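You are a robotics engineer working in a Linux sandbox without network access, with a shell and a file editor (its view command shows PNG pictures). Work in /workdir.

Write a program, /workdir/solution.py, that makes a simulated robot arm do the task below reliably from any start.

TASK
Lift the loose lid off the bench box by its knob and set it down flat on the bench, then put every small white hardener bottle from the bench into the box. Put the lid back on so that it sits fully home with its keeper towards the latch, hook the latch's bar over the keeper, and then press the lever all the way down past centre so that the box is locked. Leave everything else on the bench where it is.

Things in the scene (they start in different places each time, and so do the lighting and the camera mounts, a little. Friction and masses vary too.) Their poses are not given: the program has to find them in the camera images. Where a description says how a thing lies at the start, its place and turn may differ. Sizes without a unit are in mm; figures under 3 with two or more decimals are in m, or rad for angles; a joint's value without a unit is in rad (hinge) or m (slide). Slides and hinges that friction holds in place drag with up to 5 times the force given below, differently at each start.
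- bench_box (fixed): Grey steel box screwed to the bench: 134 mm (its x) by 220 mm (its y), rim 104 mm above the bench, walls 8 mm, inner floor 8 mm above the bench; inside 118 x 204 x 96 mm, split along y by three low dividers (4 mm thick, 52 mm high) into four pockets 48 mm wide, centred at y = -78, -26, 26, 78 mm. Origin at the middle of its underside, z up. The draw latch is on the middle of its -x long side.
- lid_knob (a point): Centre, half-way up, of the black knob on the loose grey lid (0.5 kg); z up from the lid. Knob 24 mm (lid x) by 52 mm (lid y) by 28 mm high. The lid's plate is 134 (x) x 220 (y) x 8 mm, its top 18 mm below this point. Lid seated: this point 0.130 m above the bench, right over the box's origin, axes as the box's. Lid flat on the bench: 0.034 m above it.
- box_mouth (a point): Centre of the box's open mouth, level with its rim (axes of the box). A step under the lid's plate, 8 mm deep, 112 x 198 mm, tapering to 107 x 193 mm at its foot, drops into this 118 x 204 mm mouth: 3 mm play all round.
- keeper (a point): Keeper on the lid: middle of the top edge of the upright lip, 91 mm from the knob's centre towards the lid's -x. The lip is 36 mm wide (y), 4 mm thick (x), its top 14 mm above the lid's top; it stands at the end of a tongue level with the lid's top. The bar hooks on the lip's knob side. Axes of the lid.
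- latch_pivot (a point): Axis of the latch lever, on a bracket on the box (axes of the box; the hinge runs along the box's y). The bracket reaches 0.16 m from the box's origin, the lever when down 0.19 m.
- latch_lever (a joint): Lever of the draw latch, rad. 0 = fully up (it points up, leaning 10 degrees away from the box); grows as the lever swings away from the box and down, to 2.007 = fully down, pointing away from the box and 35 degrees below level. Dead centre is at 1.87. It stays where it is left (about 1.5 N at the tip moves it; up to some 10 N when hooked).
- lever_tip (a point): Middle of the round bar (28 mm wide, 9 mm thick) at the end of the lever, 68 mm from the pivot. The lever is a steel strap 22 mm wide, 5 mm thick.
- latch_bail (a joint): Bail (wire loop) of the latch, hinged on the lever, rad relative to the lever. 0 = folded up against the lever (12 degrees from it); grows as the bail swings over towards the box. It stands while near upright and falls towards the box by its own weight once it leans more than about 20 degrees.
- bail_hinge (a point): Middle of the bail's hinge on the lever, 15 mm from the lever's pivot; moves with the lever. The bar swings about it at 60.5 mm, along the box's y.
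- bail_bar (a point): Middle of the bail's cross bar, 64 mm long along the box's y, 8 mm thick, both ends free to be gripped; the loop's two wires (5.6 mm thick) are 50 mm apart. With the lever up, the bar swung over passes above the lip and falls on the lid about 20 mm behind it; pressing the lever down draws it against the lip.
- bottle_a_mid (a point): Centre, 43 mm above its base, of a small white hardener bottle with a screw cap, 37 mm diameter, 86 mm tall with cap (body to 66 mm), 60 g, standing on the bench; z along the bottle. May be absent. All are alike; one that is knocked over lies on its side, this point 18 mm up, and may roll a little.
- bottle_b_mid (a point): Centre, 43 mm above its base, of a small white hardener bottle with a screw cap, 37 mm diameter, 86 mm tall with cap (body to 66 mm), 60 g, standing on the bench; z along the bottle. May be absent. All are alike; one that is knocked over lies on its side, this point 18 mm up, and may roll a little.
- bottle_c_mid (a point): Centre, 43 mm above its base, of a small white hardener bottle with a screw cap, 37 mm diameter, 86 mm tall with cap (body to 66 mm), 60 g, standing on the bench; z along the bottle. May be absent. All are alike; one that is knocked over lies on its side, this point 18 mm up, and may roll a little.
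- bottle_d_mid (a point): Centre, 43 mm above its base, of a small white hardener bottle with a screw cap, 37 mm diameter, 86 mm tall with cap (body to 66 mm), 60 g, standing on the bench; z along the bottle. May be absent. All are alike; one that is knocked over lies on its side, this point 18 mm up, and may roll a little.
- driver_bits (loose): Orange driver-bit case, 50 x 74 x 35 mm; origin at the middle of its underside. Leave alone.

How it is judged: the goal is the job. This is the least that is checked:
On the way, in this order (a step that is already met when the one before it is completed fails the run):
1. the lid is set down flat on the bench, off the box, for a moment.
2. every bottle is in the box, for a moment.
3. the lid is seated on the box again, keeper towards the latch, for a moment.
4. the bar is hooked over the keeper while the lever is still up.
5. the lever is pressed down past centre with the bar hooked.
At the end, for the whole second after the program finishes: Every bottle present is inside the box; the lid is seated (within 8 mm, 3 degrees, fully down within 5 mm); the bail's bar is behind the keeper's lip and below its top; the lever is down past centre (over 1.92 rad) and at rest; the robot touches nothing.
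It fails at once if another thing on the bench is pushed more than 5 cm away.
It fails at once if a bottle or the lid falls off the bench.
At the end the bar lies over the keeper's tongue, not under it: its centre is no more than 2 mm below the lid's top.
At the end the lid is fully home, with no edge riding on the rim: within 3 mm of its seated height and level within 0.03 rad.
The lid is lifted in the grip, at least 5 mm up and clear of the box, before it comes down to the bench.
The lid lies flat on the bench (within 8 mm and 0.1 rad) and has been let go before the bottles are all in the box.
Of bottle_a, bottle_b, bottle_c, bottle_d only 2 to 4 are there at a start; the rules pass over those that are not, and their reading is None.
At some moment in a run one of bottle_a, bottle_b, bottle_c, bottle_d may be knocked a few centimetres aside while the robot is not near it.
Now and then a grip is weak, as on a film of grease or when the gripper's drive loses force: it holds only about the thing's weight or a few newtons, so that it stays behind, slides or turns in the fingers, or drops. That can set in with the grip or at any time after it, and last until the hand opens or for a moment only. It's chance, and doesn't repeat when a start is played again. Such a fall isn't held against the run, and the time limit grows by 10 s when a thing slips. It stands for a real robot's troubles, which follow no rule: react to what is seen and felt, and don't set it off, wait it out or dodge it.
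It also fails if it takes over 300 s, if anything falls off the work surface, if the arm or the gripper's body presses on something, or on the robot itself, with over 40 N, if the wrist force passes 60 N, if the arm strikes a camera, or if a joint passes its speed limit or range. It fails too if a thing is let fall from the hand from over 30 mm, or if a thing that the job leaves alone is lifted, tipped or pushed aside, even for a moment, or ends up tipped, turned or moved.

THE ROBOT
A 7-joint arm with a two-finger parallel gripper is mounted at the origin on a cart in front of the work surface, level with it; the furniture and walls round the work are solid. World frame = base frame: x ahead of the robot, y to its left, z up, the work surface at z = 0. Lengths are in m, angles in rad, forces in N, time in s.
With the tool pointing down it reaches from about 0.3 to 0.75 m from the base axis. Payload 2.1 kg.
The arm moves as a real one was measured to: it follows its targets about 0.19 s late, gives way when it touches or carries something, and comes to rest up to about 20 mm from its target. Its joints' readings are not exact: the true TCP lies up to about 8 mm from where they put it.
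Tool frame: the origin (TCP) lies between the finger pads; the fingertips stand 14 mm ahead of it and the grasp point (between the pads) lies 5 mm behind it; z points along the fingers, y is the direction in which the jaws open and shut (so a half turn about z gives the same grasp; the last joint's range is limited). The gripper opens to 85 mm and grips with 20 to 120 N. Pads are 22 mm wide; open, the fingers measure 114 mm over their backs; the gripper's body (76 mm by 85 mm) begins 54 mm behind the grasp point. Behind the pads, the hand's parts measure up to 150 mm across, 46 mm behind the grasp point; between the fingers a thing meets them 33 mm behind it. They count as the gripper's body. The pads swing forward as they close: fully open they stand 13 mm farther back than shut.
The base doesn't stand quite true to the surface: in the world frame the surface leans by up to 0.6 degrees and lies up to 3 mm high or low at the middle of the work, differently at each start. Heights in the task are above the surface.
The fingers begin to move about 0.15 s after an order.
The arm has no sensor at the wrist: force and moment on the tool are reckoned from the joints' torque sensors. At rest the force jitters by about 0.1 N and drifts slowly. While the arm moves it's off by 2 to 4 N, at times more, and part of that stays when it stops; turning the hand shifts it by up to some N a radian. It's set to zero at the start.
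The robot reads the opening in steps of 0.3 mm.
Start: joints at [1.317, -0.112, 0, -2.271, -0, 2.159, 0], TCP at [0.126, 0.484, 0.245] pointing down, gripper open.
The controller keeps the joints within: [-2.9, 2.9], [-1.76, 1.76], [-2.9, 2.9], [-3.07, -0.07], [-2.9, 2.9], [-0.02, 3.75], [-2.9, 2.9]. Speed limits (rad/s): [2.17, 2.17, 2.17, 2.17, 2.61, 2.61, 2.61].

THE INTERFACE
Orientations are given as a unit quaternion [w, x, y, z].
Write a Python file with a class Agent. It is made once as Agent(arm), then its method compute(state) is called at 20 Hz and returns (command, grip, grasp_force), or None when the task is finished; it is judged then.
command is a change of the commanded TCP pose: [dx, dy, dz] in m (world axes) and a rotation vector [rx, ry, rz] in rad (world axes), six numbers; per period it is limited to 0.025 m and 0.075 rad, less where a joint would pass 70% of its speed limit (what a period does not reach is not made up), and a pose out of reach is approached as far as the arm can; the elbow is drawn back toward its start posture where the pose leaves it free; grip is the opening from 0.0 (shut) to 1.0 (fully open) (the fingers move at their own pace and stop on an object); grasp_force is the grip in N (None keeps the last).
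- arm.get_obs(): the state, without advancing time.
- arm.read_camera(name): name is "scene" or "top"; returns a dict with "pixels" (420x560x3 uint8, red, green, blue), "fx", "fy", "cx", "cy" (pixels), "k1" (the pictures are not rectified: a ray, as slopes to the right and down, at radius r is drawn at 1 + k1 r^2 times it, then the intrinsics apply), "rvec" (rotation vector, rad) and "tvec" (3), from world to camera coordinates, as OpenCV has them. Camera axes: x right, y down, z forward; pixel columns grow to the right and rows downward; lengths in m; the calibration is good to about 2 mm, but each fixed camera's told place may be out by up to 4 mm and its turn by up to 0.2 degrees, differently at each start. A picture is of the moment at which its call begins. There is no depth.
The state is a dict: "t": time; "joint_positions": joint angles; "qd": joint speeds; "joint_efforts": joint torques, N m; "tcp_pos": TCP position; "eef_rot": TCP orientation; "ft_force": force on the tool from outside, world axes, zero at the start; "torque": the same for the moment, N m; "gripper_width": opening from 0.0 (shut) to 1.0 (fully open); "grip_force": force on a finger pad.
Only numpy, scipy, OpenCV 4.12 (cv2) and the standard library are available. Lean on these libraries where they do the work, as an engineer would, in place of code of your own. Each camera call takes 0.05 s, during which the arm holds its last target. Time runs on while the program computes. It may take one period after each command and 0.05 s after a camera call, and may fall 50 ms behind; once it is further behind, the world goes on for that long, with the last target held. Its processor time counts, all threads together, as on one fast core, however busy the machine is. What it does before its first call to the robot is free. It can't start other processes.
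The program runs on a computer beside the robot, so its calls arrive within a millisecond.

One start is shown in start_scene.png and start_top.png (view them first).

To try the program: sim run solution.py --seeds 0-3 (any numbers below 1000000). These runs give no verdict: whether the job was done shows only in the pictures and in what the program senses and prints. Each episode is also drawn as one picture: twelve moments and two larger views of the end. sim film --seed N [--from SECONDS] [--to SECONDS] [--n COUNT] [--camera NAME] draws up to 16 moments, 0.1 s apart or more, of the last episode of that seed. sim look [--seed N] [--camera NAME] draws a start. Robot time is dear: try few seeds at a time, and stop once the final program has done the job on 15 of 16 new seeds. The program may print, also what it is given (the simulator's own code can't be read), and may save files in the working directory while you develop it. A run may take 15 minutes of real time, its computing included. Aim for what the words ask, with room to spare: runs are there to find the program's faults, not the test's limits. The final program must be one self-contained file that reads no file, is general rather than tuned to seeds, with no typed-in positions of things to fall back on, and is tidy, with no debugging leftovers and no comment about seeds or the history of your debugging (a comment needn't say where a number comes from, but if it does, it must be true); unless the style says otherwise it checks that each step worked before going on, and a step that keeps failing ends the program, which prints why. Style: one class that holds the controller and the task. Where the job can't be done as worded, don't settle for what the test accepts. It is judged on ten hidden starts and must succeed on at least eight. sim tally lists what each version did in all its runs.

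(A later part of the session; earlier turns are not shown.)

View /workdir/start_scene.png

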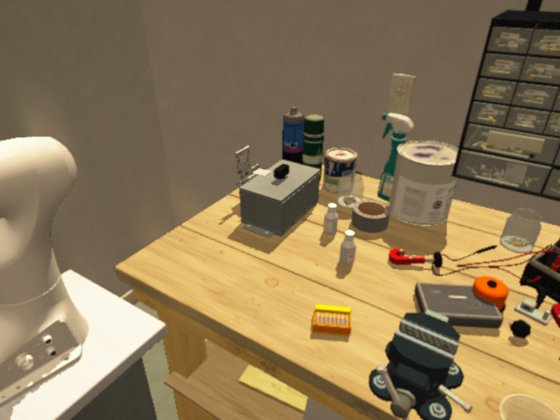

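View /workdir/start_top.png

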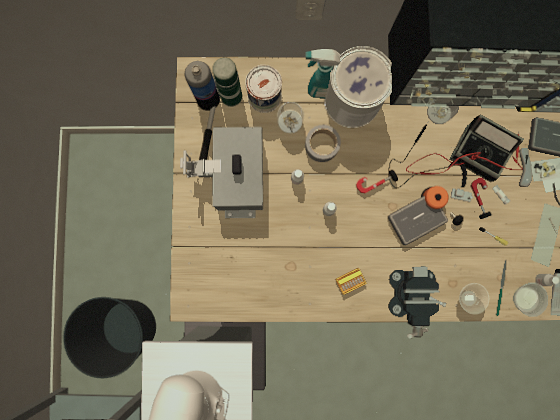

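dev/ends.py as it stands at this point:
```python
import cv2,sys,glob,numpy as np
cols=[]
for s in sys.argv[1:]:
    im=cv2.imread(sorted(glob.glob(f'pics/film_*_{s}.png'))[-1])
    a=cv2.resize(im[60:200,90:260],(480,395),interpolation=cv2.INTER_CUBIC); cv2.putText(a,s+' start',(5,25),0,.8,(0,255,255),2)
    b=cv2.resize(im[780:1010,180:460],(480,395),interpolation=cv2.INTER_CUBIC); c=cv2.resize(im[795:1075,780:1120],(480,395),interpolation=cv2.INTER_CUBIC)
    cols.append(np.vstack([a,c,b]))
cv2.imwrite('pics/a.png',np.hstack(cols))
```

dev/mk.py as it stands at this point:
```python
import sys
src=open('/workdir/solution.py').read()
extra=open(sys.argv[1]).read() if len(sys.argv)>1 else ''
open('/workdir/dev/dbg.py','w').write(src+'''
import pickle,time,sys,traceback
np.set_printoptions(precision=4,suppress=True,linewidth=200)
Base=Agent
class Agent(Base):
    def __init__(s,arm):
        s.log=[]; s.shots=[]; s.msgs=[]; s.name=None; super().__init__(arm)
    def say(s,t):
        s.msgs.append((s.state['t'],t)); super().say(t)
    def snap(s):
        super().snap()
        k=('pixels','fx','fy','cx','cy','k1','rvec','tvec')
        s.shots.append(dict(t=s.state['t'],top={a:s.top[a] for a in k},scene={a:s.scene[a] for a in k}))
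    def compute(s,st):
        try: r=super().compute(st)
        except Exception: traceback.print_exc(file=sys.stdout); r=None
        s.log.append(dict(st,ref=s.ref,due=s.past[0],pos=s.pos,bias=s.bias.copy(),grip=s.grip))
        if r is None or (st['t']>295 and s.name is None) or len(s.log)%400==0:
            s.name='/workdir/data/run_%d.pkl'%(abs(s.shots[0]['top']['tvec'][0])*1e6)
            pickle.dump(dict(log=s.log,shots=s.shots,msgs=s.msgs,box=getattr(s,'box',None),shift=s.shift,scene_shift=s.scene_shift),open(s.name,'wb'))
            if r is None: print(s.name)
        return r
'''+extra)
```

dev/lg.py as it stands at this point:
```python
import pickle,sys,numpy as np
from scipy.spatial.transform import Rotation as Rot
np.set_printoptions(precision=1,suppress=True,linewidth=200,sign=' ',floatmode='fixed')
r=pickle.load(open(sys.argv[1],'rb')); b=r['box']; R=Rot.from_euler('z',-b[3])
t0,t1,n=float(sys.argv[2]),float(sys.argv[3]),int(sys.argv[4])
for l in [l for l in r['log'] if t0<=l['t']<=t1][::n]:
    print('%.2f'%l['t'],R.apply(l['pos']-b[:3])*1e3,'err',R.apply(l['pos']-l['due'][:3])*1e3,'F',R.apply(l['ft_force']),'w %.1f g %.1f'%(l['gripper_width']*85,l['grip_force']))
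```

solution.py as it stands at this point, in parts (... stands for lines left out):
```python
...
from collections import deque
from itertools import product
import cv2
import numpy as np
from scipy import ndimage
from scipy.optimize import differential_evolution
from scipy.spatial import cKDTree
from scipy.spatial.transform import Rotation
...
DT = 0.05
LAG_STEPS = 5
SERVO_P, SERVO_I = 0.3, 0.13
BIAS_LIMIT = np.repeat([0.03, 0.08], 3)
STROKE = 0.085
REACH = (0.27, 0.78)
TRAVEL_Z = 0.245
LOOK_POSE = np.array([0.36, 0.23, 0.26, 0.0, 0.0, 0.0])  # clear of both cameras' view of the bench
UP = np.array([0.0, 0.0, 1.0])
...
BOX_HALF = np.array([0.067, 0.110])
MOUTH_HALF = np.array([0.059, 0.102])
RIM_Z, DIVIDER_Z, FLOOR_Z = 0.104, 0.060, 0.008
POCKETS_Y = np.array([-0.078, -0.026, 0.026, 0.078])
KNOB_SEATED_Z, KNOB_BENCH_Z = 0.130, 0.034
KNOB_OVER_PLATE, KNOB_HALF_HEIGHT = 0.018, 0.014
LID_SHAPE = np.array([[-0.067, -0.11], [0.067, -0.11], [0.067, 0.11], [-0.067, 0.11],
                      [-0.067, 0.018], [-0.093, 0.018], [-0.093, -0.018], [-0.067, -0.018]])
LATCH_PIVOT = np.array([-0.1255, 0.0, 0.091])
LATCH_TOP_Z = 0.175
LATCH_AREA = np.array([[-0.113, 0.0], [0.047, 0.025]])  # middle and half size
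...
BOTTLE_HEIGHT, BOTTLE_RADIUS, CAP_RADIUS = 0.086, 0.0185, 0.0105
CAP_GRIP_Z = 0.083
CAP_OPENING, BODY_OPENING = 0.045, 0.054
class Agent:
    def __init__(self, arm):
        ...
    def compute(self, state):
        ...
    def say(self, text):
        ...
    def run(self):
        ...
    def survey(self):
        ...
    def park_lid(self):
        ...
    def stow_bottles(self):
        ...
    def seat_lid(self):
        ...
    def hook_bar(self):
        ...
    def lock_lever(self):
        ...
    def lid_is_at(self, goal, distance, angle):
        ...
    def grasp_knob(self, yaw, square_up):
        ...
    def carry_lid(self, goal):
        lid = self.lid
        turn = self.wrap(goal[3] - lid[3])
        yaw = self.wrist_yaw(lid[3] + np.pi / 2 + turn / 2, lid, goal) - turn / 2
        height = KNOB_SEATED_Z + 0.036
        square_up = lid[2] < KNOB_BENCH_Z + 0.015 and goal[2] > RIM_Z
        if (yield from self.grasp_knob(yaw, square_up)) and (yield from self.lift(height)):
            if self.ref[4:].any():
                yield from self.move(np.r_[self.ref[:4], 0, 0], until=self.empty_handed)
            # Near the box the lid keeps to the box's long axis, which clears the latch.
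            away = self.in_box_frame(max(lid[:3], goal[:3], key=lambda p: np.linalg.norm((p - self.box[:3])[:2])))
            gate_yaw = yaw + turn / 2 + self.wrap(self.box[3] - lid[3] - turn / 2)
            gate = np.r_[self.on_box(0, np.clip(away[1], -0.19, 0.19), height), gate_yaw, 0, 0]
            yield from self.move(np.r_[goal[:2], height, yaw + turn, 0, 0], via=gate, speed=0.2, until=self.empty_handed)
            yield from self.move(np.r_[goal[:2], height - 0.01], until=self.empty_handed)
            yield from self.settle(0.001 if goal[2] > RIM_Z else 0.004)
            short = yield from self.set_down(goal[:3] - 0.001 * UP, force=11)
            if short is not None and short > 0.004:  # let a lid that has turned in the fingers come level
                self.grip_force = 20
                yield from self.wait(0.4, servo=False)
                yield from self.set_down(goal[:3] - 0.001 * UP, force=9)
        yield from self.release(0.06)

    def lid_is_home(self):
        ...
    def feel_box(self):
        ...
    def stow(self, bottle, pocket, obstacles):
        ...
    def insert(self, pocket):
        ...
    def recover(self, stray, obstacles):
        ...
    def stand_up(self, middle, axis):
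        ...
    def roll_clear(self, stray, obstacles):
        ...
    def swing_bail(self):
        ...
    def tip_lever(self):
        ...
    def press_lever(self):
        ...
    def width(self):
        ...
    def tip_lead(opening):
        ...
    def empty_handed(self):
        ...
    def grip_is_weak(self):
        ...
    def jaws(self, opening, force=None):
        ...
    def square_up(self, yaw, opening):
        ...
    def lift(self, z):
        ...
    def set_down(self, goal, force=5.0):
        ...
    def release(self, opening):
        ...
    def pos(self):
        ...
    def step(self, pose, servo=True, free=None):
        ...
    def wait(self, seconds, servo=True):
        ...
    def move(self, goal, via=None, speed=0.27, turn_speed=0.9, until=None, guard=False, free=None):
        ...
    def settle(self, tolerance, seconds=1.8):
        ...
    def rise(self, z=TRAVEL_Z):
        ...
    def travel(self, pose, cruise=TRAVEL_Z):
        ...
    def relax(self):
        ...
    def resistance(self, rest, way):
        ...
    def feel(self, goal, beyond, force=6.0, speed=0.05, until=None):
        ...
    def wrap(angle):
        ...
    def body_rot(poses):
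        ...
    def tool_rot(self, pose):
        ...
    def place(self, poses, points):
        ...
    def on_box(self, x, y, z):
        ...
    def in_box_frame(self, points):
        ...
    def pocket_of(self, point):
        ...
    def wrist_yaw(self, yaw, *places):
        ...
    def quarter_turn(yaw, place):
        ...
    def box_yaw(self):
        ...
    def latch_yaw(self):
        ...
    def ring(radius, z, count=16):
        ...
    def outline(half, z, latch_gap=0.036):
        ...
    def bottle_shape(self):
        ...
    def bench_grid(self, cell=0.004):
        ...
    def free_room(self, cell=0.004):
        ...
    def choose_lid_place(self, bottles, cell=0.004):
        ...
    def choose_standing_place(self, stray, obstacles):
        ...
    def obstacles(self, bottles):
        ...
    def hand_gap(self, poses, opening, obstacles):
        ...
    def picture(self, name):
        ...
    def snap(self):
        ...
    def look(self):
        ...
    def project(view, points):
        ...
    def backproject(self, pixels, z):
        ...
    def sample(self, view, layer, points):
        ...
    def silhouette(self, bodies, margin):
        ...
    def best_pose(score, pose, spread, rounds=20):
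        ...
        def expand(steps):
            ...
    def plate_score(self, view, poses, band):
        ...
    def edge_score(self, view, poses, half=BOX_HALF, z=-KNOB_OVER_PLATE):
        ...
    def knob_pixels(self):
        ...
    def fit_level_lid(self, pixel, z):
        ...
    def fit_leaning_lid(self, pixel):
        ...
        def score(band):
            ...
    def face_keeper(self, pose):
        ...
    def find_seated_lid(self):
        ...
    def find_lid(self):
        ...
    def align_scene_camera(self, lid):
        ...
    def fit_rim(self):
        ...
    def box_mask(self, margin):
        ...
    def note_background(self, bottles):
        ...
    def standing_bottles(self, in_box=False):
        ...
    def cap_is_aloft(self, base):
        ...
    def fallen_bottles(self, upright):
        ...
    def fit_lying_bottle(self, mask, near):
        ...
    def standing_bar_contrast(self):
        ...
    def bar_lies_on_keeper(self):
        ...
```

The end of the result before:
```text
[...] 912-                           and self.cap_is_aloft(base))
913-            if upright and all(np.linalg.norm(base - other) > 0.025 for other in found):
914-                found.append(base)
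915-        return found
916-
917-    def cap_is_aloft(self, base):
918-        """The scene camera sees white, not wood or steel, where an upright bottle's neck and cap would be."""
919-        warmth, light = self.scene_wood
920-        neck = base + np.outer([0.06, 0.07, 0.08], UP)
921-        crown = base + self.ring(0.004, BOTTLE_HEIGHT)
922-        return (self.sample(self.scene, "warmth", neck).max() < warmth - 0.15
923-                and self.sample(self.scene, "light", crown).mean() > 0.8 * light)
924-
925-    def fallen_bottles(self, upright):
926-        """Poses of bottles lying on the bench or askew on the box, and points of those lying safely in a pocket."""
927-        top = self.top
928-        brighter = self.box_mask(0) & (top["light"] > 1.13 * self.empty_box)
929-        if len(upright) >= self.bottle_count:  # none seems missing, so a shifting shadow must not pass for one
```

```bash
cd /workdir && md5sum solution.py && sim run solution.py --seeds 400-403 2>&1 | tail -90 && python3 dev/ends.py 400 401 402 403
```

View /workdir/pics/a.png

```text
56bb3b7fa060433a382dd4cd7a037c07  solution.py
seed 400: ran (165.47 s, 1.07 s of it while the program computed)
  peaks (forces smoothed over 0.04 s; joint_speed as a share of its limit): {'wrist_N': 26.45, 'joint_speed': 0.6}
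  printed:
      0.0 s  box at [ 0.648 -0.131], 2 bottles
     19.3 s  the lid is on the bench
     36.8 s  bottles: 0 in the box, 2 standing, 0 fallen
     46.1 s  the grip does not hold
     50.4 s  bottles: 0 in the box, 2 standing, 0 fallen
     70.7 s  bottles: 1 in the box, 1 standing, 0 fallen
     80.3 s  the grip does not hold
     85.2 s  bottles: 1 in the box, 1 standing, 0 fallen
    105.6 s  bottles: 2 in the box, 0 standing, 0 fallen
    132.7 s  the lid's corner is -0.5 mm from its seated height
    136.9 s  the lid's corner is -0.2 mm from its seated height
    136.9 s  the lid is seated
    147.4 s  the bar is over the keeper
    160.9 s  the lever stops -0.4 mm from its lowest height
    164.1 s  done: the box is locked
seed 401: ran (138.47 s, 0.77 s of it while the program computed)
  peaks (forces smoothed over 0.04 s; joint_speed as a share of its limit): {'wrist_N': 26.88, 'joint_speed': 0.6}
  printed:
      0.0 s  box at [ 0.626 -0.188], 2 bottles
     20.3 s  the lid is on the bench
     39.0 s  bottles: 0 in the box, 2 standing, 0 fallen
     58.1 s  bottles: 1 in the box, 1 standing, 0 fallen
     77.5 s  bottles: 2 in the box, 0 standing, 0 fallen
    105.1 s  the lid's corner is 0.1 mm from its seated height
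    109.3 s  the lid's corner is -0.5 mm from its seated height
    109.3 s  the lid is seated
    119.9 s  the bar is over the keeper
    134.1 s  the lever stops -0.1 mm from its lowest height
    137.1 s  done: the box is locked
seed 402: ran (192.6 s, 2.7 s of it while the program computed)
  peaks (forces smoothed over 0.04 s; joint_speed as a share of its limit): {'wrist_N': 28.2, 'joint_speed': 0.62}
  printed:
      0.0 s  box at [ 0.538 -0.154], 2 bottles
     20.4 s  the lid is on the bench
     38.8 s  bottles: 0 in the box, 2 standing, 0 fallen
     57.4 s  bottles: 1 in the box, 1 standing, 0 fallen
     77.0 s  bottles: 2 in the box, 0 standing, 0 fallen
    105.7 s  the lid's corner is -0.5 mm from its seated height
    110.0 s  the lid is not seated
    133.8 s  the lid's corner is -0.5 mm from its seated height
    138.1 s  the lid is not seated
    158.9 s  the lid's corner is -1.3 mm from its seated height
    163.4 s  the lid's corner is -0.0 mm from its seated height
    163.4 s  the lid is seated
    174.0 s  the bar is over the keeper
    188.1 s  the lever stops -2.1 mm from its lowest height
    191.2 s  done: the box is locked
seed 403: ran (159.82 s, 1.18 s of it while the program computed)
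  peaks (forces smoothed over 0.04 s; joint_speed as a share of its limit): {'wrist_N': 27.8, 'joint_speed': 0.7}
  printed:
      0.0 s  box at [ 0.596 -0.109], 3 bottles
     20.0 s  the lid is on the bench
     37.8 s  bottles: 0 in the box, 3 standing, 0 fallen
     56.6 s  bottles: 1 in the box, 2 standing, 0 fallen
     77.4 s  bottles: 2 in the box, 1 standing, 0 fallen
     98.0 s  bottles: 3 in the box, 0 standing, 0 fallen
    126.2 s  the lid's corner is -0.0 mm from its seated height
    130.9 s  the lid's corner is -1.2 mm from its seated height
    130.9 s  the lid is seated
    141.4 s  the bar is over the keeper
    155.5 s  the lever stops -1.7 mm from its lowest height
    158.4 s  done: the box is locked
seed 400 drawn, picture: /workdir/pics/film_90_400.png
seed 401 drawn, picture: /workdir/pics/film_90_401.png
seed 402 drawn, picture: /workdir/pics/film_90_402.png
seed 403 drawn, picture: /workdir/pics/film_90_403.png
4 run
```

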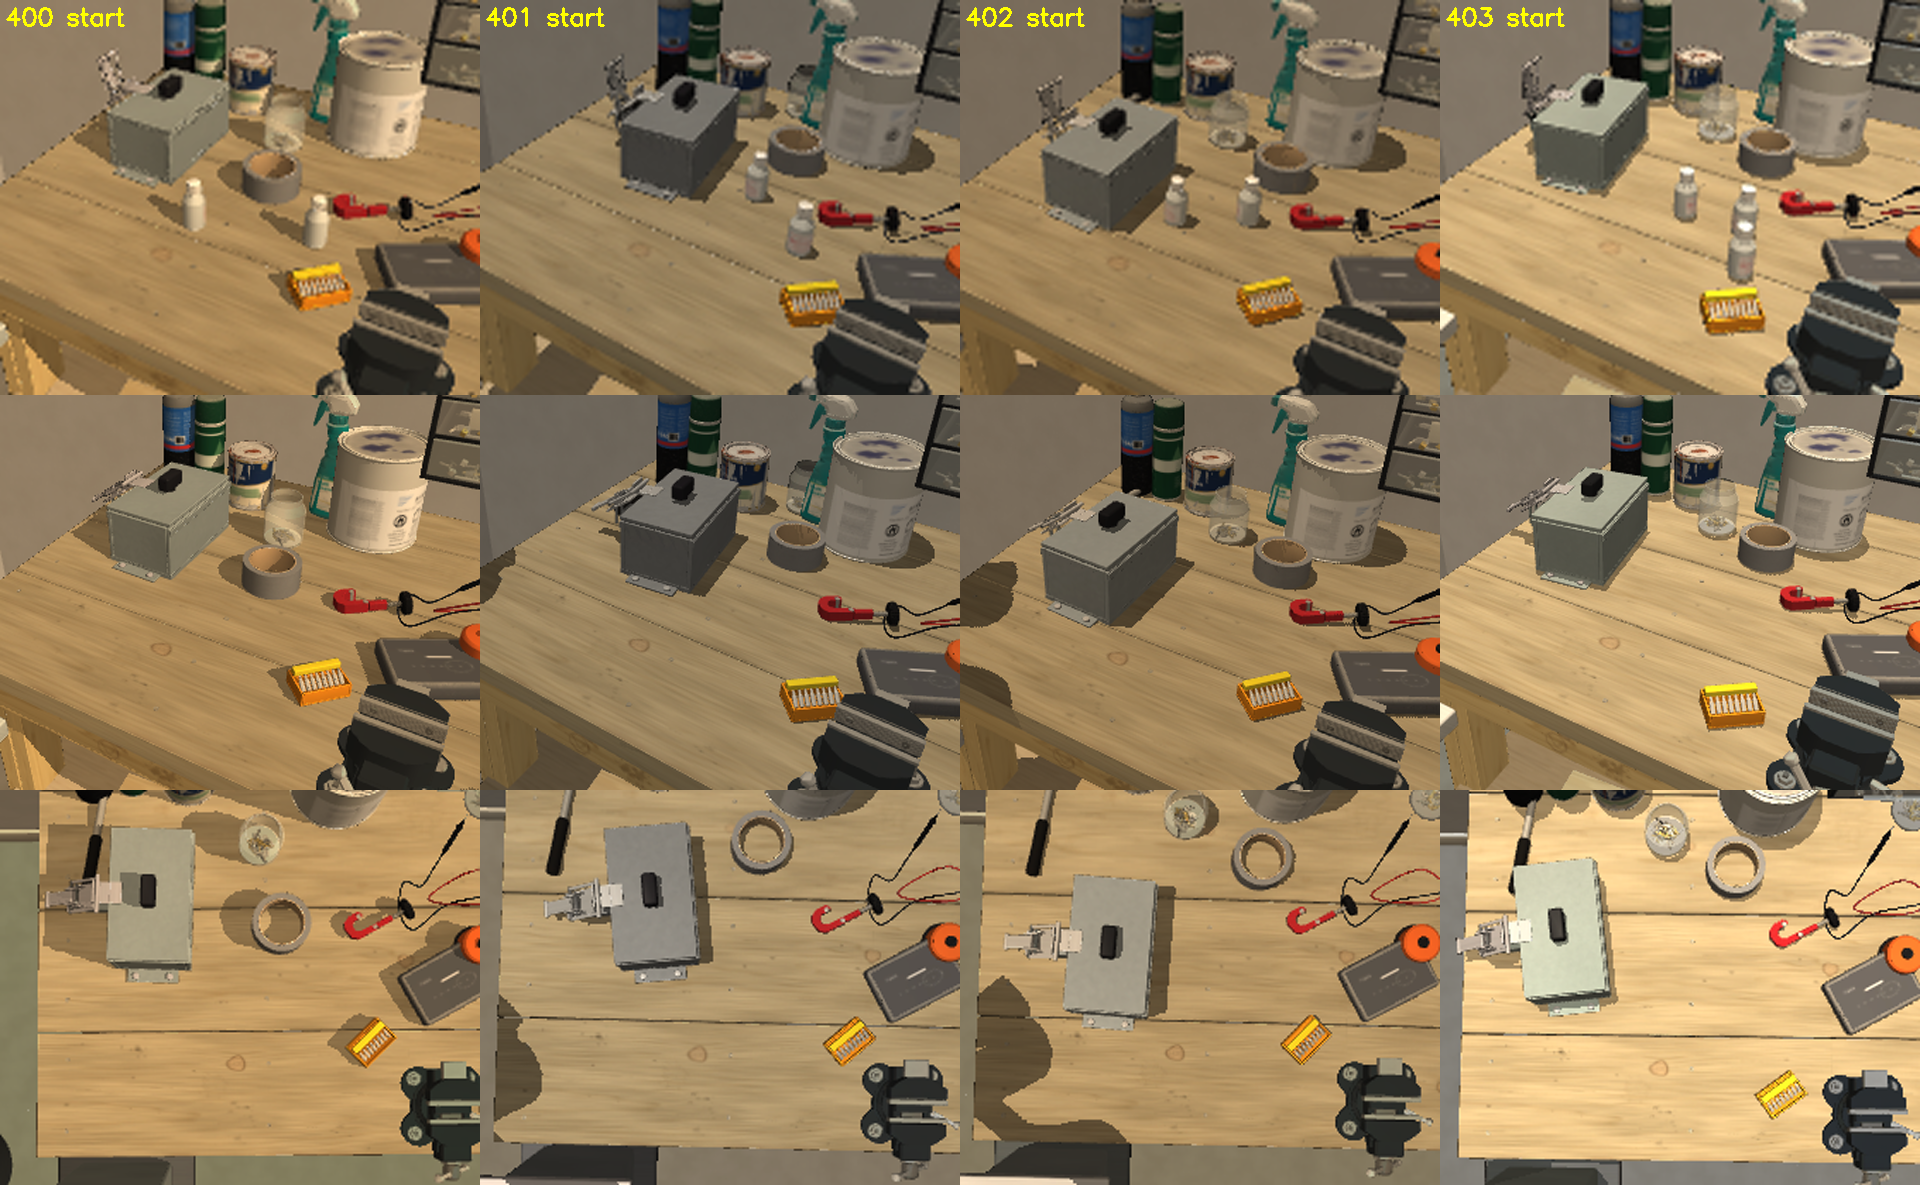

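```bash
cd /workdir && python3 dev/mk.py && sim run dev/dbg.py --seeds 402 2>&1 | tail -24
```

```text
seed 402: ran (139.71 s, 1.21 s of it while the program computed)
  peaks (forces smoothed over 0.04 s; joint_speed as a share of its limit): {'wrist_N': 29.93, 'joint_speed': 0.62}
  printed:
      0.0 s  box at [ 0.538 -0.154], 2 bottles
     20.5 s  the lid is on the bench
     39.0 s  bottles: 0 in the box, 2 standing, 0 fallen
     57.7 s  bottles: 1 in the box, 1 standing, 0 fallen
     77.4 s  bottles: 2 in the box, 0 standing, 0 fallen
    105.7 s  the lid's corner is -1.2 mm from its seated height
    110.1 s  the lid's corner is 0.0 mm from its seated height
    110.1 s  the lid is seated
    120.7 s  the bar is over the keeper
    135.1 s  the lever stops -2.0 mm from its lowest height
    138.2 s  done: the box is locked
    /workdir/data/run_257227.pkl
seed 402 drawn, picture: /workdir/pics/film_91_402.png
1 run
```

```bash
cd /workdir && python3 dev/lg.py data/run_257227.pkl 103.5 110.3 2; python3 dev/lg.py data/run_257227.pkl 92 98 4; python3 - <<'E'
import cv2
im=cv2.imread('/workdir/pics/film_90_402.png'); print(im.shape)
E
```

View /workdir/pics/film_90_402.png

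```text
103.53 [-38.7 -68.8 171.6] err [ 1.3  1.2  6.9] F [-4.6  0.2 -0.7] w 0.0 g 0.0
103.63 [-39.3 -70.2 156.5] err [ 0.7 -0.2  3.2] F [-2.1  1.5 -0.1] w 0.0 g 0.0
103.73 [-39.4 -70.5 146.9] err [ 0.6 -0.5  0.0] F [-2.5 -0.1  0.2] w 0.0 g 0.0
103.83 [-39.4 -70.0 143.3] err [ 0.6 -0.0 -2.7] F [-1.9 -0.6 -0.3] w 0.0 g 0.0
103.93 [-39.3 -69.3 143.3] err [ 0.7  0.7 -2.7] F [-2.2 -1.0  0.3] w 0.0 g 0.0
104.03 [-39.3 -68.8 143.5] err [ 0.7  1.2 -2.5] F [-2.4 -0.5  0.5] w 0.0 g 0.0
104.13 [-39.3 -68.3 143.6] err [ 0.7  1.7 -1.9] F [-2.7 -0.7  0.2] w 0.0 g 0.0
104.23 [-39.4 -68.0 143.5] err [ 0.6  2.0  0.0] F [-2.9 -0.3  0.9] w 0.0 g 0.0
104.33 [-39.6 -68.3 142.6] err [ 0.4  1.7  1.1] F [-3.5 -1.2  0.4] w 0.0 g 0.0
104.43 [-39.9 -69.2 141.3] err [ 0.1  0.8  1.8] F [-3.8 -1.8 -0.1] w 0.0 g 0.0
104.53 [-40.2 -70.2 139.8] err [-0.2 -0.2  2.3] F [-1.7  0.2  0.6] w 0.0 g 0.0
104.63 [-40.3 -70.9 138.5] err [-0.3 -0.9  3.0] F [-3.2  0.5 -0.2] w 0.0 g 0.0
104.73 [-40.4 -71.2 137.1] err [-0.4 -1.2  3.6] F [-2.8  0.7  0.4] w 0.0 g 0.0
104.83 [-40.3 -71.1 135.4] err [-0.3 -1.1  3.9] F [-3.8  0.6  0.9] w 0.0 g 0.0
104.93 [-40.2 -70.9 133.4] err [-0.2 -0.9  3.9] F [-3.8  1.4  0.5] w 0.0 g 0.0
105.03 [-40.2 -70.7 131.2] err [-0.2 -0.7  3.7] F [-3.0  0.4 -0.4] w 0.0 g 0.0
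105.13 [-40.1 -70.5 129.0] err [-0.1 -0.5  3.5] F [-3.5  0.2 -0.5] w 0.0 g 0.0
105.23 [-40.1 -70.2 126.9] err [-0.1 -0.2  3.4] F [-2.4  1.1  0.8] w 0.0 g 0.0
105.33 [-40.0 -70.0 124.9] err [-0.0  0.0  3.4] F [-1.6 -1.0  6.2] w -0.0 g 3.6
105.43 [-40.0 -69.9 124.9] err [ 0.0  0.1  5.4] F [-2.0 -2.3  5.3] w -0.0 g 3.0
105.53 [-40.0 -69.9 124.9] err [ 0.0  0.1  7.4] F [-2.0 -2.4  6.0] w -0.0 g 2.9
105.63 [-40.0 -69.9 124.8] err [ 0.0  0.1  9.3] F [-2.2 -2.7  7.6] w -0.0 g 3.6
105.73 [-40.0 -69.9 124.8] err [ 0.0  0.0  0.0] F [-2.1 -2.9  8.2] w -0.0 g 4.1
105.83 [-40.0 -69.9 124.8] err [ 0.0  0.0  0.0] F [-1.8 -2.6  8.1] w -0.0 g 4.1
105.93 [-40.0 -69.8 125.0] err [-0.0  0.1 -0.7] F [-1.5 -0.8  2.0] w -0.0 g 0.8
106.03 [-40.0 -69.4 125.9] err [ 0.0  0.6 -6.5] F [-1.7  0.7  0.1] w 0.0 g 0.0
106.13 [-39.8 -67.0 130.4] err [  0.2   2.9 -12.9] F [-2.6  0.1 -1.3] w 0.0 g 0.0
106.23 [-39.9 -65.4 140.0] err [  0.1   4.5 -16.1] F [-2.3  0.1 -2.5] w 0.0 g 0.0
106.33 [-40.3 -65.2 154.2] err [ -0.3   4.7 -14.1] F [-2.3  0.9  0.0] w 0.0 g 0.0
106.43 [-40.6 -65.7 169.7] err [-0.6  4.3 -7.7] F [-3.9  1.2  1.6] w 0.0 g 0.0
106.53 [-40.8 -66.6 181.5] err [-0.9  3.4  0.5] F [-2.1  0.1  0.8] w 0.0 g 0.0
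106.63 [-40.3 -66.8 187.0] err [-2.2 -0.2  6.0] F [-2.8  0.5 -0.0] w 0.0 g 0.0
106.73 [-37.8 -64.5 188.6] err [-4.8 -6.8  7.6] F [-2.7  1.3  0.4] w 0.0 g 0.0
106.83 [-32.8 -57.8 189.3] err [ -7.4 -13.4   8.3] F [-1.7 -0.9 -1.5] w 0.0 g 0.0
106.93 [-24.8 -45.3 189.3] err [ -8.9 -17.4   8.3] F [-3.7 -0.7  1.5] w 0.0 g 0.0
107.03 [-14.3 -27.7 188.6] err [ -8.9 -18.2   7.6] F [-3.0 -0.0 -0.2] w 0.0 g 0.0
107.13 [ -2.2  -7.0 186.7] err [ -7.7 -16.6   5.7] F [-3.6 -1.1  1.4] w 0.0 g 0.0
107.23 [  10.3   14.2  183.7] err [ -5.7 -13.7   2.7] F [-3.3  0.3 -0.2] w 0.0 g 0.0
107.33 [  22.1   33.9  180.0] err [ -3.3 -10.6  -1.0] F [-1.5  1.2  0.7] w 0.0 g 0.0
107.43 [  32.2   50.5  176.7] err [-0.8 -7.3 -4.3] F [-2.7  0.3  0.2] w 0.0 g 0.0
107.53 [  39.6   63.2  174.4] err [ 1.4 -3.6 -6.6] F [-2.3  0.8  0.5] w 0.0 g 0.0
107.63 [  43.4   71.1  173.6] err [ 3.4  1.1 -7.4] F [-1.5 -0.0  0.4] w 0.0 g 0.0
107.73 [  44.1   74.6  172.8] err [ 4.1  4.6 -4.5] F [-3.2  0.3 -0.3] w 0.0 g 0.0
107.83 [  42.7   74.6  170.5] err [ 2.7  4.6  1.8] F [-2.6  0.2  2.3] w 0.0 g 0.0
107.93 [  41.2   73.9  166.2] err [ 1.2  3.9  7.9] F [-1.3 -0.4  1.9] w 0.0 g 0.0
108.03 [  40.1   72.2  159.5] err [ 0.1  2.2  9.9] F [-2.9 -0.3  1.7] w 0.0 g 0.0
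108.13 [  40.1   71.5  152.1] err [ 0.1  1.5  6.1] F [-3.1  0.9 -0.1] w 0.0 g 0.0
108.23 [  40.6   71.3  146.5] err [ 0.6  1.3  0.5] F [-2.7 -1.3  1.0] w 0.0 g 0.0
108.33 [  41.0   71.3  143.7] err [ 1.0  1.3 -2.3] F [-1.9  0.2  0.1] w 0.0 g 0.0
108.43 [  41.1   71.7  142.7] err [ 1.1  1.7 -3.3] F [-4.0  0.9  0.3] w 0.0 g 0.0
108.53 [  41.0   72.2  142.0] err [ 1.0  2.2 -2.5] F [-3.4  0.4 -0.2] w 0.0 g 0.0
108.63 [  40.6   72.2  140.6] err [ 0.6  2.2 -1.9] F [-2.6  0.5 -0.3] w 0.0 g 0.0
108.73 [  40.2   71.7  138.7] err [ 0.2  1.7 -1.8] F [-3.5  0.5 -1.1] w 0.0 g 0.0
108.83 [  39.9   70.9  136.8] err [-0.1  0.9 -1.7] F [-2.2  0.3 -1.4] w 0.0 g 0.0
108.93 [  39.7   70.1  135.0] err [-0.3  0.1 -1.5] F [-2.6  0.7 -0.9] w 0.0 g 0.0
109.03 [  39.6   69.5  133.5] err [-0.4 -0.5 -1.0] F [-2.0  1.5 -0.5] w 0.0 g 0.0
109.13 [  39.5   69.0  132.2] err [-0.5 -1.0 -0.3] F [-2.1  2.2  0.1] w 0.0 g 0.0
109.23 [  39.3   68.6  131.1] err [-0.7 -1.4  0.6] F [-2.5  1.4 -1.1] w 0.0 g 0.0
109.33 [  39.1   68.4  129.9] err [-0.9 -1.6  1.4] F [-1.9  0.6 -1.8] w 0.0 g 0.0
109.43 [  39.0   68.4  128.5] err [-1.0 -1.6  2.0] F [-1.4  0.6 -1.1] w 0.0 g 0.0
109.53 [  39.1   68.6  126.5] err [-0.9 -1.4  2.0] F [-2.7  0.9 -0.0] w 0.0 g 0.0
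109.63 [  39.1   68.8  126.2] err [-0.9 -1.2  3.7] F [-3.3  0.6  3.3] w -0.0 g 1.6
109.73 [  39.1   68.8  126.2] err [-0.9 -1.2  5.7] F [-3.3  1.0  4.2] w -0.0 g 1.8
109.83 [  39.1   68.8  126.1] err [-0.9 -1.2  7.6] F [-3.3  0.4  5.2] w -0.0 g 2.4
109.93 [  39.1   68.8  126.1] err [-0.9 -1.2  9.6] F [-3.3 -0.1  6.2] w -0.0 g 2.9
110.03 [  39.1   68.7  126.0] err [-0.9 -1.3 11.5] F [-3.5 -0.5  7.3] w -0.0 g 3.5
110.13 [  39.1   68.7  126.0] err [ 0.0  0.0  0.0] F [-3.1 -0.5  7.7] w -0.0 g 3.7
110.23 [  39.1   68.8  126.0] err [-0.0  0.0 -0.0] F [-3.0 -0.6  7.8] w -0.0 g 3.7
92.02 [  30.8 -198.6  166.6] err [ 3.8 -5.2  0.6] F [-1.6 -0.1 -6.2] w 22.4 g 98.6
92.22 [  13.5 -177.4  170.3] err [  3.4 -11.8   4.3] F [-1.8 -2.6 -5.3] w 22.4 g 98.6
92.42 [   4.7 -132.8  174.3] err [  3.0 -21.1   8.3] F [-3.2 -0.5 -5.8] w 22.4 g 98.7
92.62 [  3.0 -79.5 170.0] err [  2.8 -15.2   4.0] F [-1.3 -1.0 -3.8] w 22.4 g 98.7
92.82 [  2.4 -33.9 160.2] err [ 2.4 -6.1 -5.8] F [-1.4  0.8 -5.1] w 22.4 g 98.7
93.02 [  2.8  -5.5 156.4] err [ 2.8 -0.1 -9.6] F [-2.2  0.2 -4.6] w 22.4 g 98.7
93.22 [   3.2    4.5  160.5] err [ 3.2  4.5 -4.7] F [-1.3 -0.2 -3.4] w 22.4 g 98.7
93.42 [   2.7    4.9  160.5] err [ 2.7  4.9  3.8] F [-1.2 -0.1 -4.1] w 22.4 g 98.7
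93.62 [   1.3    3.6  158.9] err [ 1.3  3.6  2.9] F [-3.1 -0.3 -3.7] w 22.4 g 98.7
93.82 [ -0.1   0.4 155.8] err [-0.1  0.4 -0.2] F [-3.0  1.3 -5.8] w 22.4 g 98.7
94.02 [ -0.4  -0.8 154.7] err [-0.4 -0.8 -1.3] F [-1.2  1.9 -4.1] w 22.4 g 98.7
94.22 [ -0.2   0.6 154.6] err [-0.2  0.6 -1.4] F [-3.2 -0.1 -4.3] w 22.4 g 98.7
94.42 [ -0.2   1.5 154.0] err [-0.2  1.5 -2.0] F [-3.3  0.1 -4.6] w 22.4 g 98.7
94.62 [ -0.3   1.3 153.8] err [-0.3  1.3 -2.2] F [-3.3  0.6 -3.8] w 22.4 g 98.7
94.82 [ -0.4   0.7 155.2] err [-0.4  0.7 -0.8] F [-2.0 -0.3 -4.5] w 22.4 g 98.7
95.02 [ -0.5   0.2 156.2] err [-0.5  0.2  0.2] F [-1.7 -0.2 -3.3] w 22.4 g 98.7
95.22 [ -0.6  -0.2 155.6] err [-0.6 -0.2  1.1] F [-3.2 -0.2 -4.3] w 22.4 g 98.7
95.42 [ -1.0  -1.8 152.3] err [-1.0 -1.8  4.3] F [-1.9  1.1 -4.0] w 22.4 g 98.7
95.62 [ -1.4  -3.7 148.8] err [-1.4 -3.7  6.7] F [-2.9  1.2 -4.6] w 22.4 g 98.7
95.82 [ -1.3  -3.3 145.3] err [-1.3 -3.3  7.6] F [-3.8 -0.1 -4.7] w 22.4 g 98.7
96.02 [ -1.1  -2.9 140.5] err [-1.1 -2.9  6.8] F [-2.5 -1.7 -4.6] w 22.4 g 98.7
96.22 [ -0.9  -2.4 135.9] err [-0.9 -2.4  6.3] F [-3.3 -0.6 -5.2] w 22.4 g 98.7
96.42 [ -1.0  -2.1 134.6] err [-1.0 -2.1  9.0] F [-3.1  0.0  0.1] w 22.4 g 99.4
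96.62 [ -0.9  -2.1 134.3] err [-0.9 -2.1 12.7] F [-3.6 -0.8  1.9] w 22.4 g 99.5
96.82 [ -0.8  -1.9 133.8] err [-0.8 -1.9 16.2] F [-4.9 -0.1  4.1] w 22.4 g 99.8
97.02 [ -0.3  -0.1 131.8] err [-0.3 -0.1 18.2] F [-2.6 -1.3  1.5] w 22.4 g 99.8
97.22 [ -0.2   0.4 131.8] err [ 0.0  0.1  0.1] F [-3.2 -1.6  1.5] w 22.4 g 100.1
97.42 [   0.2    3.5  134.6] err [ 0.5  3.3  2.9] F [-2.4  1.2 -4.7] w 22.4 g 98.9
97.62 [   1.2    8.4  138.9] err [ 1.5  8.2  7.2] F [-2.0  0.2  0.5] w 50.4 g 0.0
97.82 [   1.6   10.1  140.5] err [ 1.8  9.9  8.8] F [-3.4  0.4 -1.1] w 60.0 g 0.0
(1125, 1200, 3)
```

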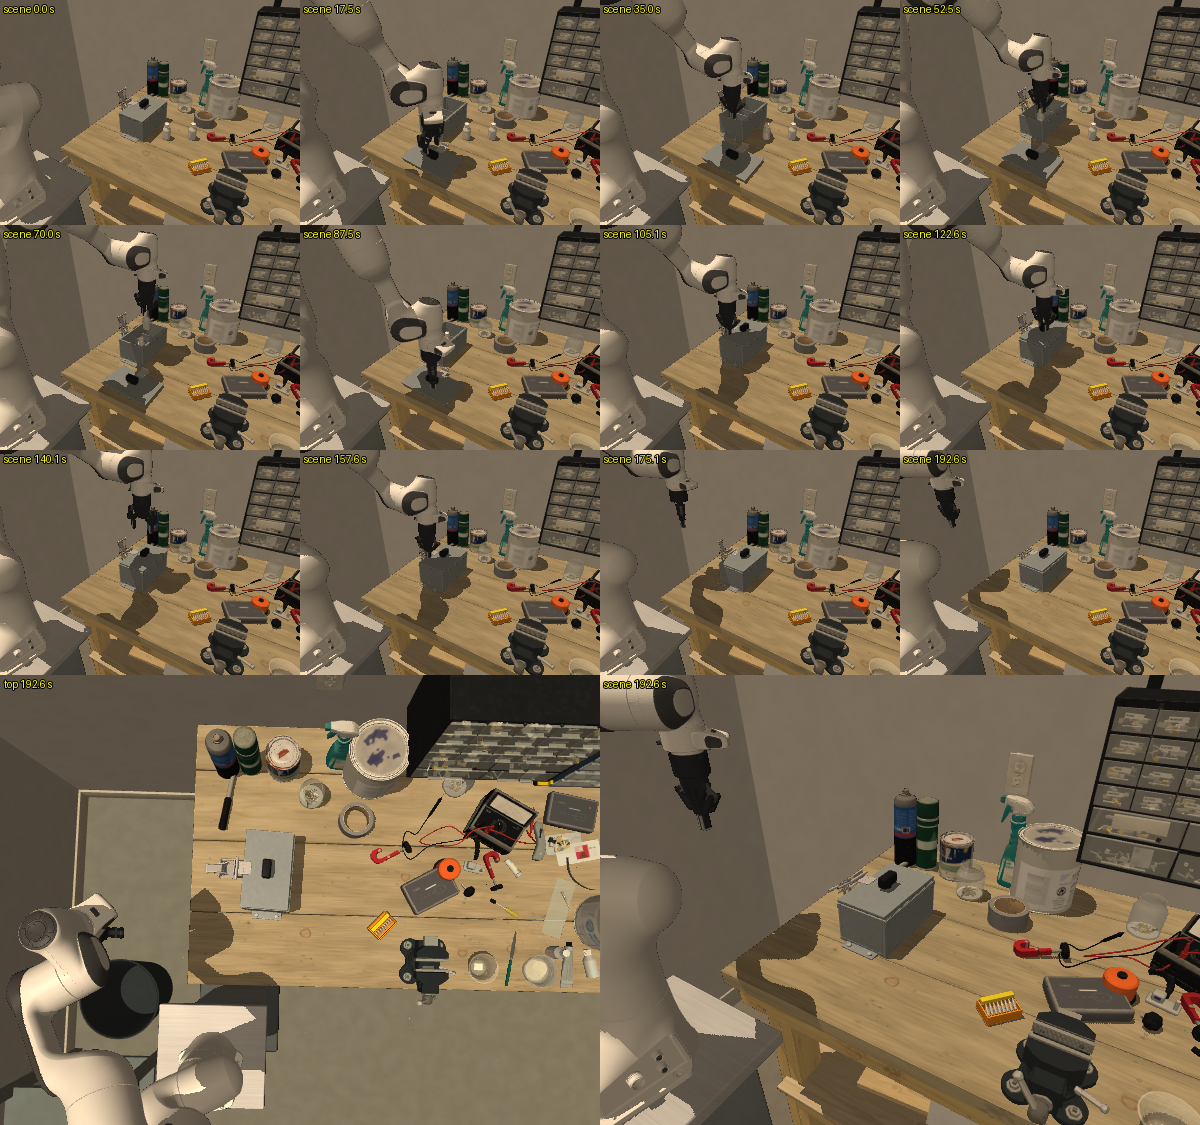

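```bash
cd /workdir && python3 dev/lg.py data/run_257227.pkl 51.6 54.4 2; echo; python3 dev/lg.py data/run_257227.pkl 15 17.6 3; python3 - <<'E'
s=open('/workdir/solution.py').read()
s=s.replace('''                yield from self.set_down(goal[:3] - 0.001 * UP, force=9)
''','''                yield from self.set_down(goal[:3] - 0.001 * UP, force=9)
            if short is not None:  # keep bearing down, or the arm springs up with the lid before the fingers open
                self.ref = np.r_[self.ref[:3] - 0.01 * UP, self.ref[3:]]
''')
open('/workdir/solution.py','w').write(s)
E
python3 dev/mk.py && sim run dev/dbg.py --seeds 402 2>&1 | tail -24
```

```text
51.62 [  0.3 -23.0 180.7] err [ 0.3  3.0  6.2] F [-1.7 -0.6 -0.4] w 20.4 g 39.1
51.73 [  0.5 -21.9 173.1] err [ 0.5  4.1  5.6] F [-3.5  0.9 -1.0] w 20.4 g 39.1
51.83 [  0.4 -21.9 165.2] err [ 0.4  4.1  4.7] F [-2.7 -0.7 -0.4] w 20.4 g 39.1
51.92 [  0.1 -22.7 157.5] err [ 0.1  3.3  4.0] F [-1.7  0.6 -1.3] w 20.4 g 39.1
52.02 [ -0.3 -23.8 150.4] err [-0.3  2.2  3.9] F [-1.3 -0.6 -0.2] w 20.4 g 39.1
52.12 [ -0.7 -24.7 143.7] err [-0.7  1.3  4.2] F [-3.6 -0.5  0.3] w 20.4 g 39.1
52.23 [ -0.9 -25.4 137.1] err [-0.9  0.6  4.6] F [-2.5  0.4  1.1] w 20.4 g 39.1
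52.33 [ -1.1 -25.7 130.4] err [-1.1  0.3  4.9] F [-1.6 -0.3  0.0] w 20.4 g 39.1
52.42 [ -1.1 -25.9 123.6] err [-1.1  0.1  5.1] F [-1.1 -0.7  0.1] w 20.4 g 39.1
52.52 [ -1.2 -25.9 116.9] err [-1.2  0.1  4.6] F [-3.3 -0.8 -0.7] w 20.4 g 39.1
52.62 [ -1.2 -25.8 111.1] err [-1.2  0.2  3.7] F [-2.1  1.7  0.2] w 20.4 g 39.1
52.73 [ -1.1 -25.6 106.6] err [-1.1  0.4  2.7] F [-3.8  0.8  0.3] w 20.4 g 39.1
52.83 [ -0.9 -25.4 103.5] err [-0.9  0.6  1.9] F [-3.6  1.2  1.2] w 20.4 g 39.1
52.92 [ -0.6 -25.3 101.5] err [-0.6  0.7  1.9] F [-2.9  1.2 -0.9] w 20.4 g 39.1
53.02 [ -0.4 -25.3  99.9] err [-0.4  0.7  2.3] F [-3.2  1.4 -0.9] w 20.4 g 39.1
53.12 [ -0.3 -25.4  98.3] err [-0.3  0.6  2.7] F [-1.6  1.6 -0.6] w 20.4 g 39.1
53.23 [ -0.2 -25.7  96.6] err [-0.2  0.3  3.0] F [-4.0  1.6 -0.4] w 20.4 g 39.1
53.33 [ -0.2 -25.9  94.7] err [-0.2  0.1  3.0] F [-4.1 -0.4  0.3] w 20.4 g 39.1
53.42 [ -0.2 -26.0  92.7] err [-0.2 -0.0  3.0] F [-2.2  0.2  0.6] w 20.4 g 39.1
53.52 [  0.1 -25.8  91.2] err [ 0.1  0.2  3.5] F [-1.9 -1.0  2.2] w 20.4 g 39.1
53.62 [  0.2 -25.4  91.2] err [ 0.2  0.6  5.6] F [-1.8 -0.6  2.5] w 20.4 g 39.3
53.73 [  0.1 -25.3  91.2] err [ 0.1  0.7  7.6] F [-1.4 -1.2  4.2] w 20.4 g 39.4
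53.83 [  0.1 -25.2  91.2] err [ 0.1  0.8  9.5] F [-1.7 -1.7  5.3] w 20.4 g 39.6
53.92 [  0.2 -25.1  91.1] err [  0.2   0.9  11.5] F [-2.3 -1.8  6.4] w 20.4 g 39.6
54.02 [  0.2 -25.0  91.1] err [ 0.0  0.0 -0.0] F [-2.3 -1.5  6.3] w 20.4 g 39.6
54.12 [  0.2 -25.0  91.2] err [-0.0  0.1  0.1] F [-1.8 -0.4  2.1] w 20.4 g 39.3
54.23 [  0.2 -25.0  91.2] err [ 0.0  0.1  0.1] F [-2.2 -0.6  2.4] w 20.4 g 39.3
54.33 [  0.2 -25.0  91.2] err [ 0.0  0.1  0.1] F [-1.9 -0.5 -0.4] w 26.4 g 0.0

15.03 [  98.4 -229.3   42.2] err [-1.2 -0.5  2.4] F [-1.7  2.3 -5.3] w 22.4 g 99.7
15.18 [  98.7 -229.1   39.8] err [-0.9 -0.3  3.0] F [-2.5  1.7 -5.1] w 22.4 g 99.7
15.32 [  98.9 -229.2   37.3] err [-0.7 -0.5  3.5] F [-2.2  2.2 -4.4] w 22.4 g 99.7
15.47 [  99.3 -229.1   34.8] err [-0.3 -0.4  4.0] F [-2.8 -0.5 -0.5] w 22.4 g 100.2
15.62 [ 100.4 -228.0   34.5] err [ 0.8  0.8  6.7] F [-2.6  1.1 -0.4] w 22.4 g 100.3
15.78 [ 100.6 -227.8   34.4] err [ 1.0  0.9  9.6] F [-2.4  0.7  2.0] w 22.4 g 100.6
15.93 [ 100.8 -227.6   34.2] err [  1.2   1.1  12.5] F [-2.7  0.5  3.3] w 22.4 g 100.9
16.07 [ 101.0 -227.4   34.1] err [  1.4   1.3  15.3] F [-2.5  0.1  5.3] w 22.4 g 101.3
16.23 [ 101.2 -227.1   34.0] err [  1.6   1.6  18.2] F [-2.7 -0.8  8.4] w 22.4 g 101.6
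16.38 [ 101.5 -226.7   34.0] err [ 0.1  0.1 -0.0] F [-2.9 -0.5  9.0] w 22.4 g 101.6
16.52 [ 102.0 -225.9   34.5] err [ 0.6  0.9  0.5] F [-1.7  1.3 -4.7] w 22.4 g 99.6
16.68 [ 102.1 -226.0   34.6] err [ 0.7  0.8  0.6] F [-3.0  0.8 -1.2] w 28.3 g 0.0
16.82 [ 103.9 -223.4   36.1] err [ 2.5  3.4  2.1] F [-2.1  2.1  0.7] w 50.4 g 0.0
16.98 [ 104.7 -222.4   36.7] err [ 3.3  4.4  2.7] F [-1.1  1.6 -0.8] w 60.0 g 0.0
17.12 [ 104.7 -222.4   36.7] err [ 3.3  4.4  2.7] F [-1.1  1.6 -0.6] w 60.0 g 0.0
17.27 [ 103.6 -224.1   36.4] err [ 2.2  2.7 -1.1] F [-1.9  2.0  0.3] w 60.0 g 0.0
17.43 [ 103.0 -225.1   43.1] err [  1.6   1.7 -11.3] F [-2.6  3.2 -0.6] w 60.0 g 0.0
17.57 [ 104.4 -223.6   64.7] err [  3.0   3.2 -17.0] F [-1.6  1.8 -2.1] w 60.0 g 0.0
seed 402: ran (139.83 s, 1.03 s of it while the program computed)
  peaks (forces smoothed over 0.04 s; joint_speed as a share of its limit): {'wrist_N': 29.98, 'joint_speed': 0.62}
  printed:
      0.0 s  box at [ 0.538 -0.154], 2 bottles
     20.4 s  the lid is on the bench
     38.8 s  bottles: 0 in the box, 2 standing, 0 fallen
     57.5 s  bottles: 1 in the box, 1 standing, 0 fallen
     77.1 s  bottles: 2 in the box, 0 standing, 0 fallen
    105.9 s  the lid's corner is -1.2 mm from its seated height
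    110.3 s  the lid's corner is 0.0 mm from its seated height
    110.3 s  the lid is seated
    120.9 s  the bar is over the keeper
    135.2 s  the lever stops -2.2 mm from its lowest height
    138.4 s  done: the box is locked
    /workdir/data/run_257227.pkl
seed 402 drawn, picture: /workdir/pics/film_92_402.png
1 run
```

```bash
cd /workdir && python3 dev/lg.py data/run_257227.pkl 94.8 98.6 3; echo;  python3 dev/lg.py data/run_257227.pkl 16 17.8 3
```

```text
94.83 [ -0.6   0.0 156.3] err [-0.6  0.0  0.3] F [-2.2  0.1 -4.6] w 22.4 g 98.5
94.98 [ -0.6  -0.2 155.6] err [-0.6 -0.2  1.1] F [-1.7 -0.2 -3.3] w 22.4 g 98.5
95.13 [ -0.8  -1.2 153.3] err [-0.8 -1.2  3.7] F [-2.4 -1.0 -4.0] w 22.4 g 98.5
95.28 [ -1.2  -2.9 150.4] err [-1.2 -2.9  5.6] F [-2.7  0.8 -4.1] w 22.4 g 98.5
95.43 [ -1.4  -3.8 148.0] err [-1.4 -3.8  7.2] F [-2.5  1.4 -3.7] w 22.4 g 98.5
95.58 [ -1.3  -3.3 145.3] err [-1.3 -3.3  7.6] F [-2.9  0.7 -5.0] w 22.4 g 98.5
95.73 [ -1.1  -2.9 141.7] err [-1.1 -2.9  7.1] F [-3.8  0.4 -5.2] w 22.4 g 98.5
95.88 [ -1.0  -2.6 138.1] err [-1.0 -2.6  6.5] F [-3.0 -0.2 -4.5] w 22.4 g 98.5
96.03 [ -0.9  -2.2 134.8] err [-0.9 -2.2  6.2] F [-2.2 -1.4 -4.5] w 22.4 g 98.5
96.18 [ -0.8  -1.8 131.8] err [-0.8 -1.8  6.2] F [-3.6 -0.3 -4.6] w 22.4 g 98.6
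96.33 [ -0.8  -1.5 131.5] err [-0.8 -1.5  8.9] F [-3.4 -0.5 -1.8] w 22.4 g 98.8
96.48 [ -0.7  -1.5 131.4] err [-0.7 -1.5 11.8] F [-3.8 -1.0  0.3] w 22.4 g 99.0
96.63 [ -0.6  -1.1 131.3] err [-0.6 -1.1 14.7] F [-4.3 -1.5  2.0] w 22.4 g 99.3
96.78 [ -0.5  -0.9 131.1] err [-0.5 -0.9 17.5] F [-5.2 -1.3  4.3] w 22.4 g 99.5
96.93 [ -0.4  -0.7 131.0] err [-0.4 -0.7 20.4] F [-5.5 -1.4  5.7] w 22.4 g 99.7
97.08 [ -0.3  -0.5 130.9] err [-0.3 -0.5 23.2] F [-5.7 -1.8  7.0] w 22.4 g 99.9
97.23 [ -0.1   0.0 130.7] err [-0.1  0.0 26.1] F [-5.4 -1.6  8.8] w 22.4 g 100.1
97.38 [   0.1    0.5  130.8] err [ 0.1  0.3  0.1] F [-4.4 -1.6  5.6] w 22.4 g 99.7
97.53 [   0.2    1.3  131.4] err [  0.3   1.1  10.7] F [-3.1 -0.1 -1.0] w 22.4 g 98.9
97.68 [   0.3    2.1  131.8] err [  0.4   1.9  11.1] F [-2.9  0.2 -0.9] w 35.6 g 0.0
97.83 [   0.8    4.2  133.7] err [  0.9   4.1  13.0] F [-3.9  0.1 -0.5] w 58.0 g 0.0
97.98 [   1.0    4.7  134.2] err [  1.0   4.6  13.5] F [-3.5  0.5  0.4] w 60.0 g 0.0
98.13 [   0.9    4.6  133.9] err [  1.0   4.5  13.1] F [-3.9  0.1  0.2] w 60.0 g 0.0
98.28 [   0.8    4.3  132.7] err [ 0.9  4.1  4.4] F [-3.5  0.1 -0.4] w 60.0 g 0.0
98.43 [   1.4    6.8  136.6] err [  1.5   6.6 -11.0] F [-2.5  0.9 -1.6] w 60.0 g 0.0
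98.58 [   1.5    7.7  154.6] err [  1.6   7.5 -19.0] F [-1.9  0.3 -1.1] w 60.0 g 0.0

16.01 [ 101.0 -227.2   34.0] err [  1.5   1.5  17.2] F [-2.8 -0.9  6.7] w 22.4 g 101.5
16.16 [ 101.3 -226.8   33.9] err [  1.8   1.9  20.1] F [-2.5 -1.3  9.5] w 22.4 g 101.8
16.31 [ 101.6 -226.4   34.0] err [ 0.2  0.3  0.1] F [-3.1 -1.0  6.8] w 22.4 g 101.4
16.46 [ 102.1 -225.7   34.1] err [  0.6   0.9  10.2] F [-2.2  0.2  1.9] w 22.4 g 100.8
16.61 [ 102.1 -225.9   33.3] err [ 0.7  0.7  9.4] F [-3.0  1.9 -1.1] w 35.6 g 0.0
16.76 [ 102.5 -225.7   32.3] err [ 1.0  0.9  8.4] F [-2.7  1.5 -0.6] w 57.7 g 0.0
16.91 [ 102.7 -225.4   31.9] err [ 1.2  1.2  8.0] F [-2.1  1.7 -0.4] w 60.0 g 0.0
17.06 [ 102.7 -225.5   31.7] err [ 1.3  1.2  7.8] F [-1.8  1.2 -0.3] w 60.0 g 0.0
17.21 [ 103.0 -225.1   31.8] err [ 1.5  1.6 -0.3] F [-0.8  1.9  0.1] w 60.0 g 0.0
17.36 [ 103.8 -224.0   37.6] err [  2.4   2.6 -16.2] F [-2.6  1.5 -2.4] w 60.0 g 0.0
17.51 [ 105.6 -222.0   60.9] err [  4.2   4.7 -24.2] F [-1.9  2.1 -4.0] w 60.0 g 0.0
17.66 [ 107.6 -219.9  102.7] err [  6.2   6.8 -19.1] F [-1.5  3.2 -2.2] w 60.0 g 0.0
```

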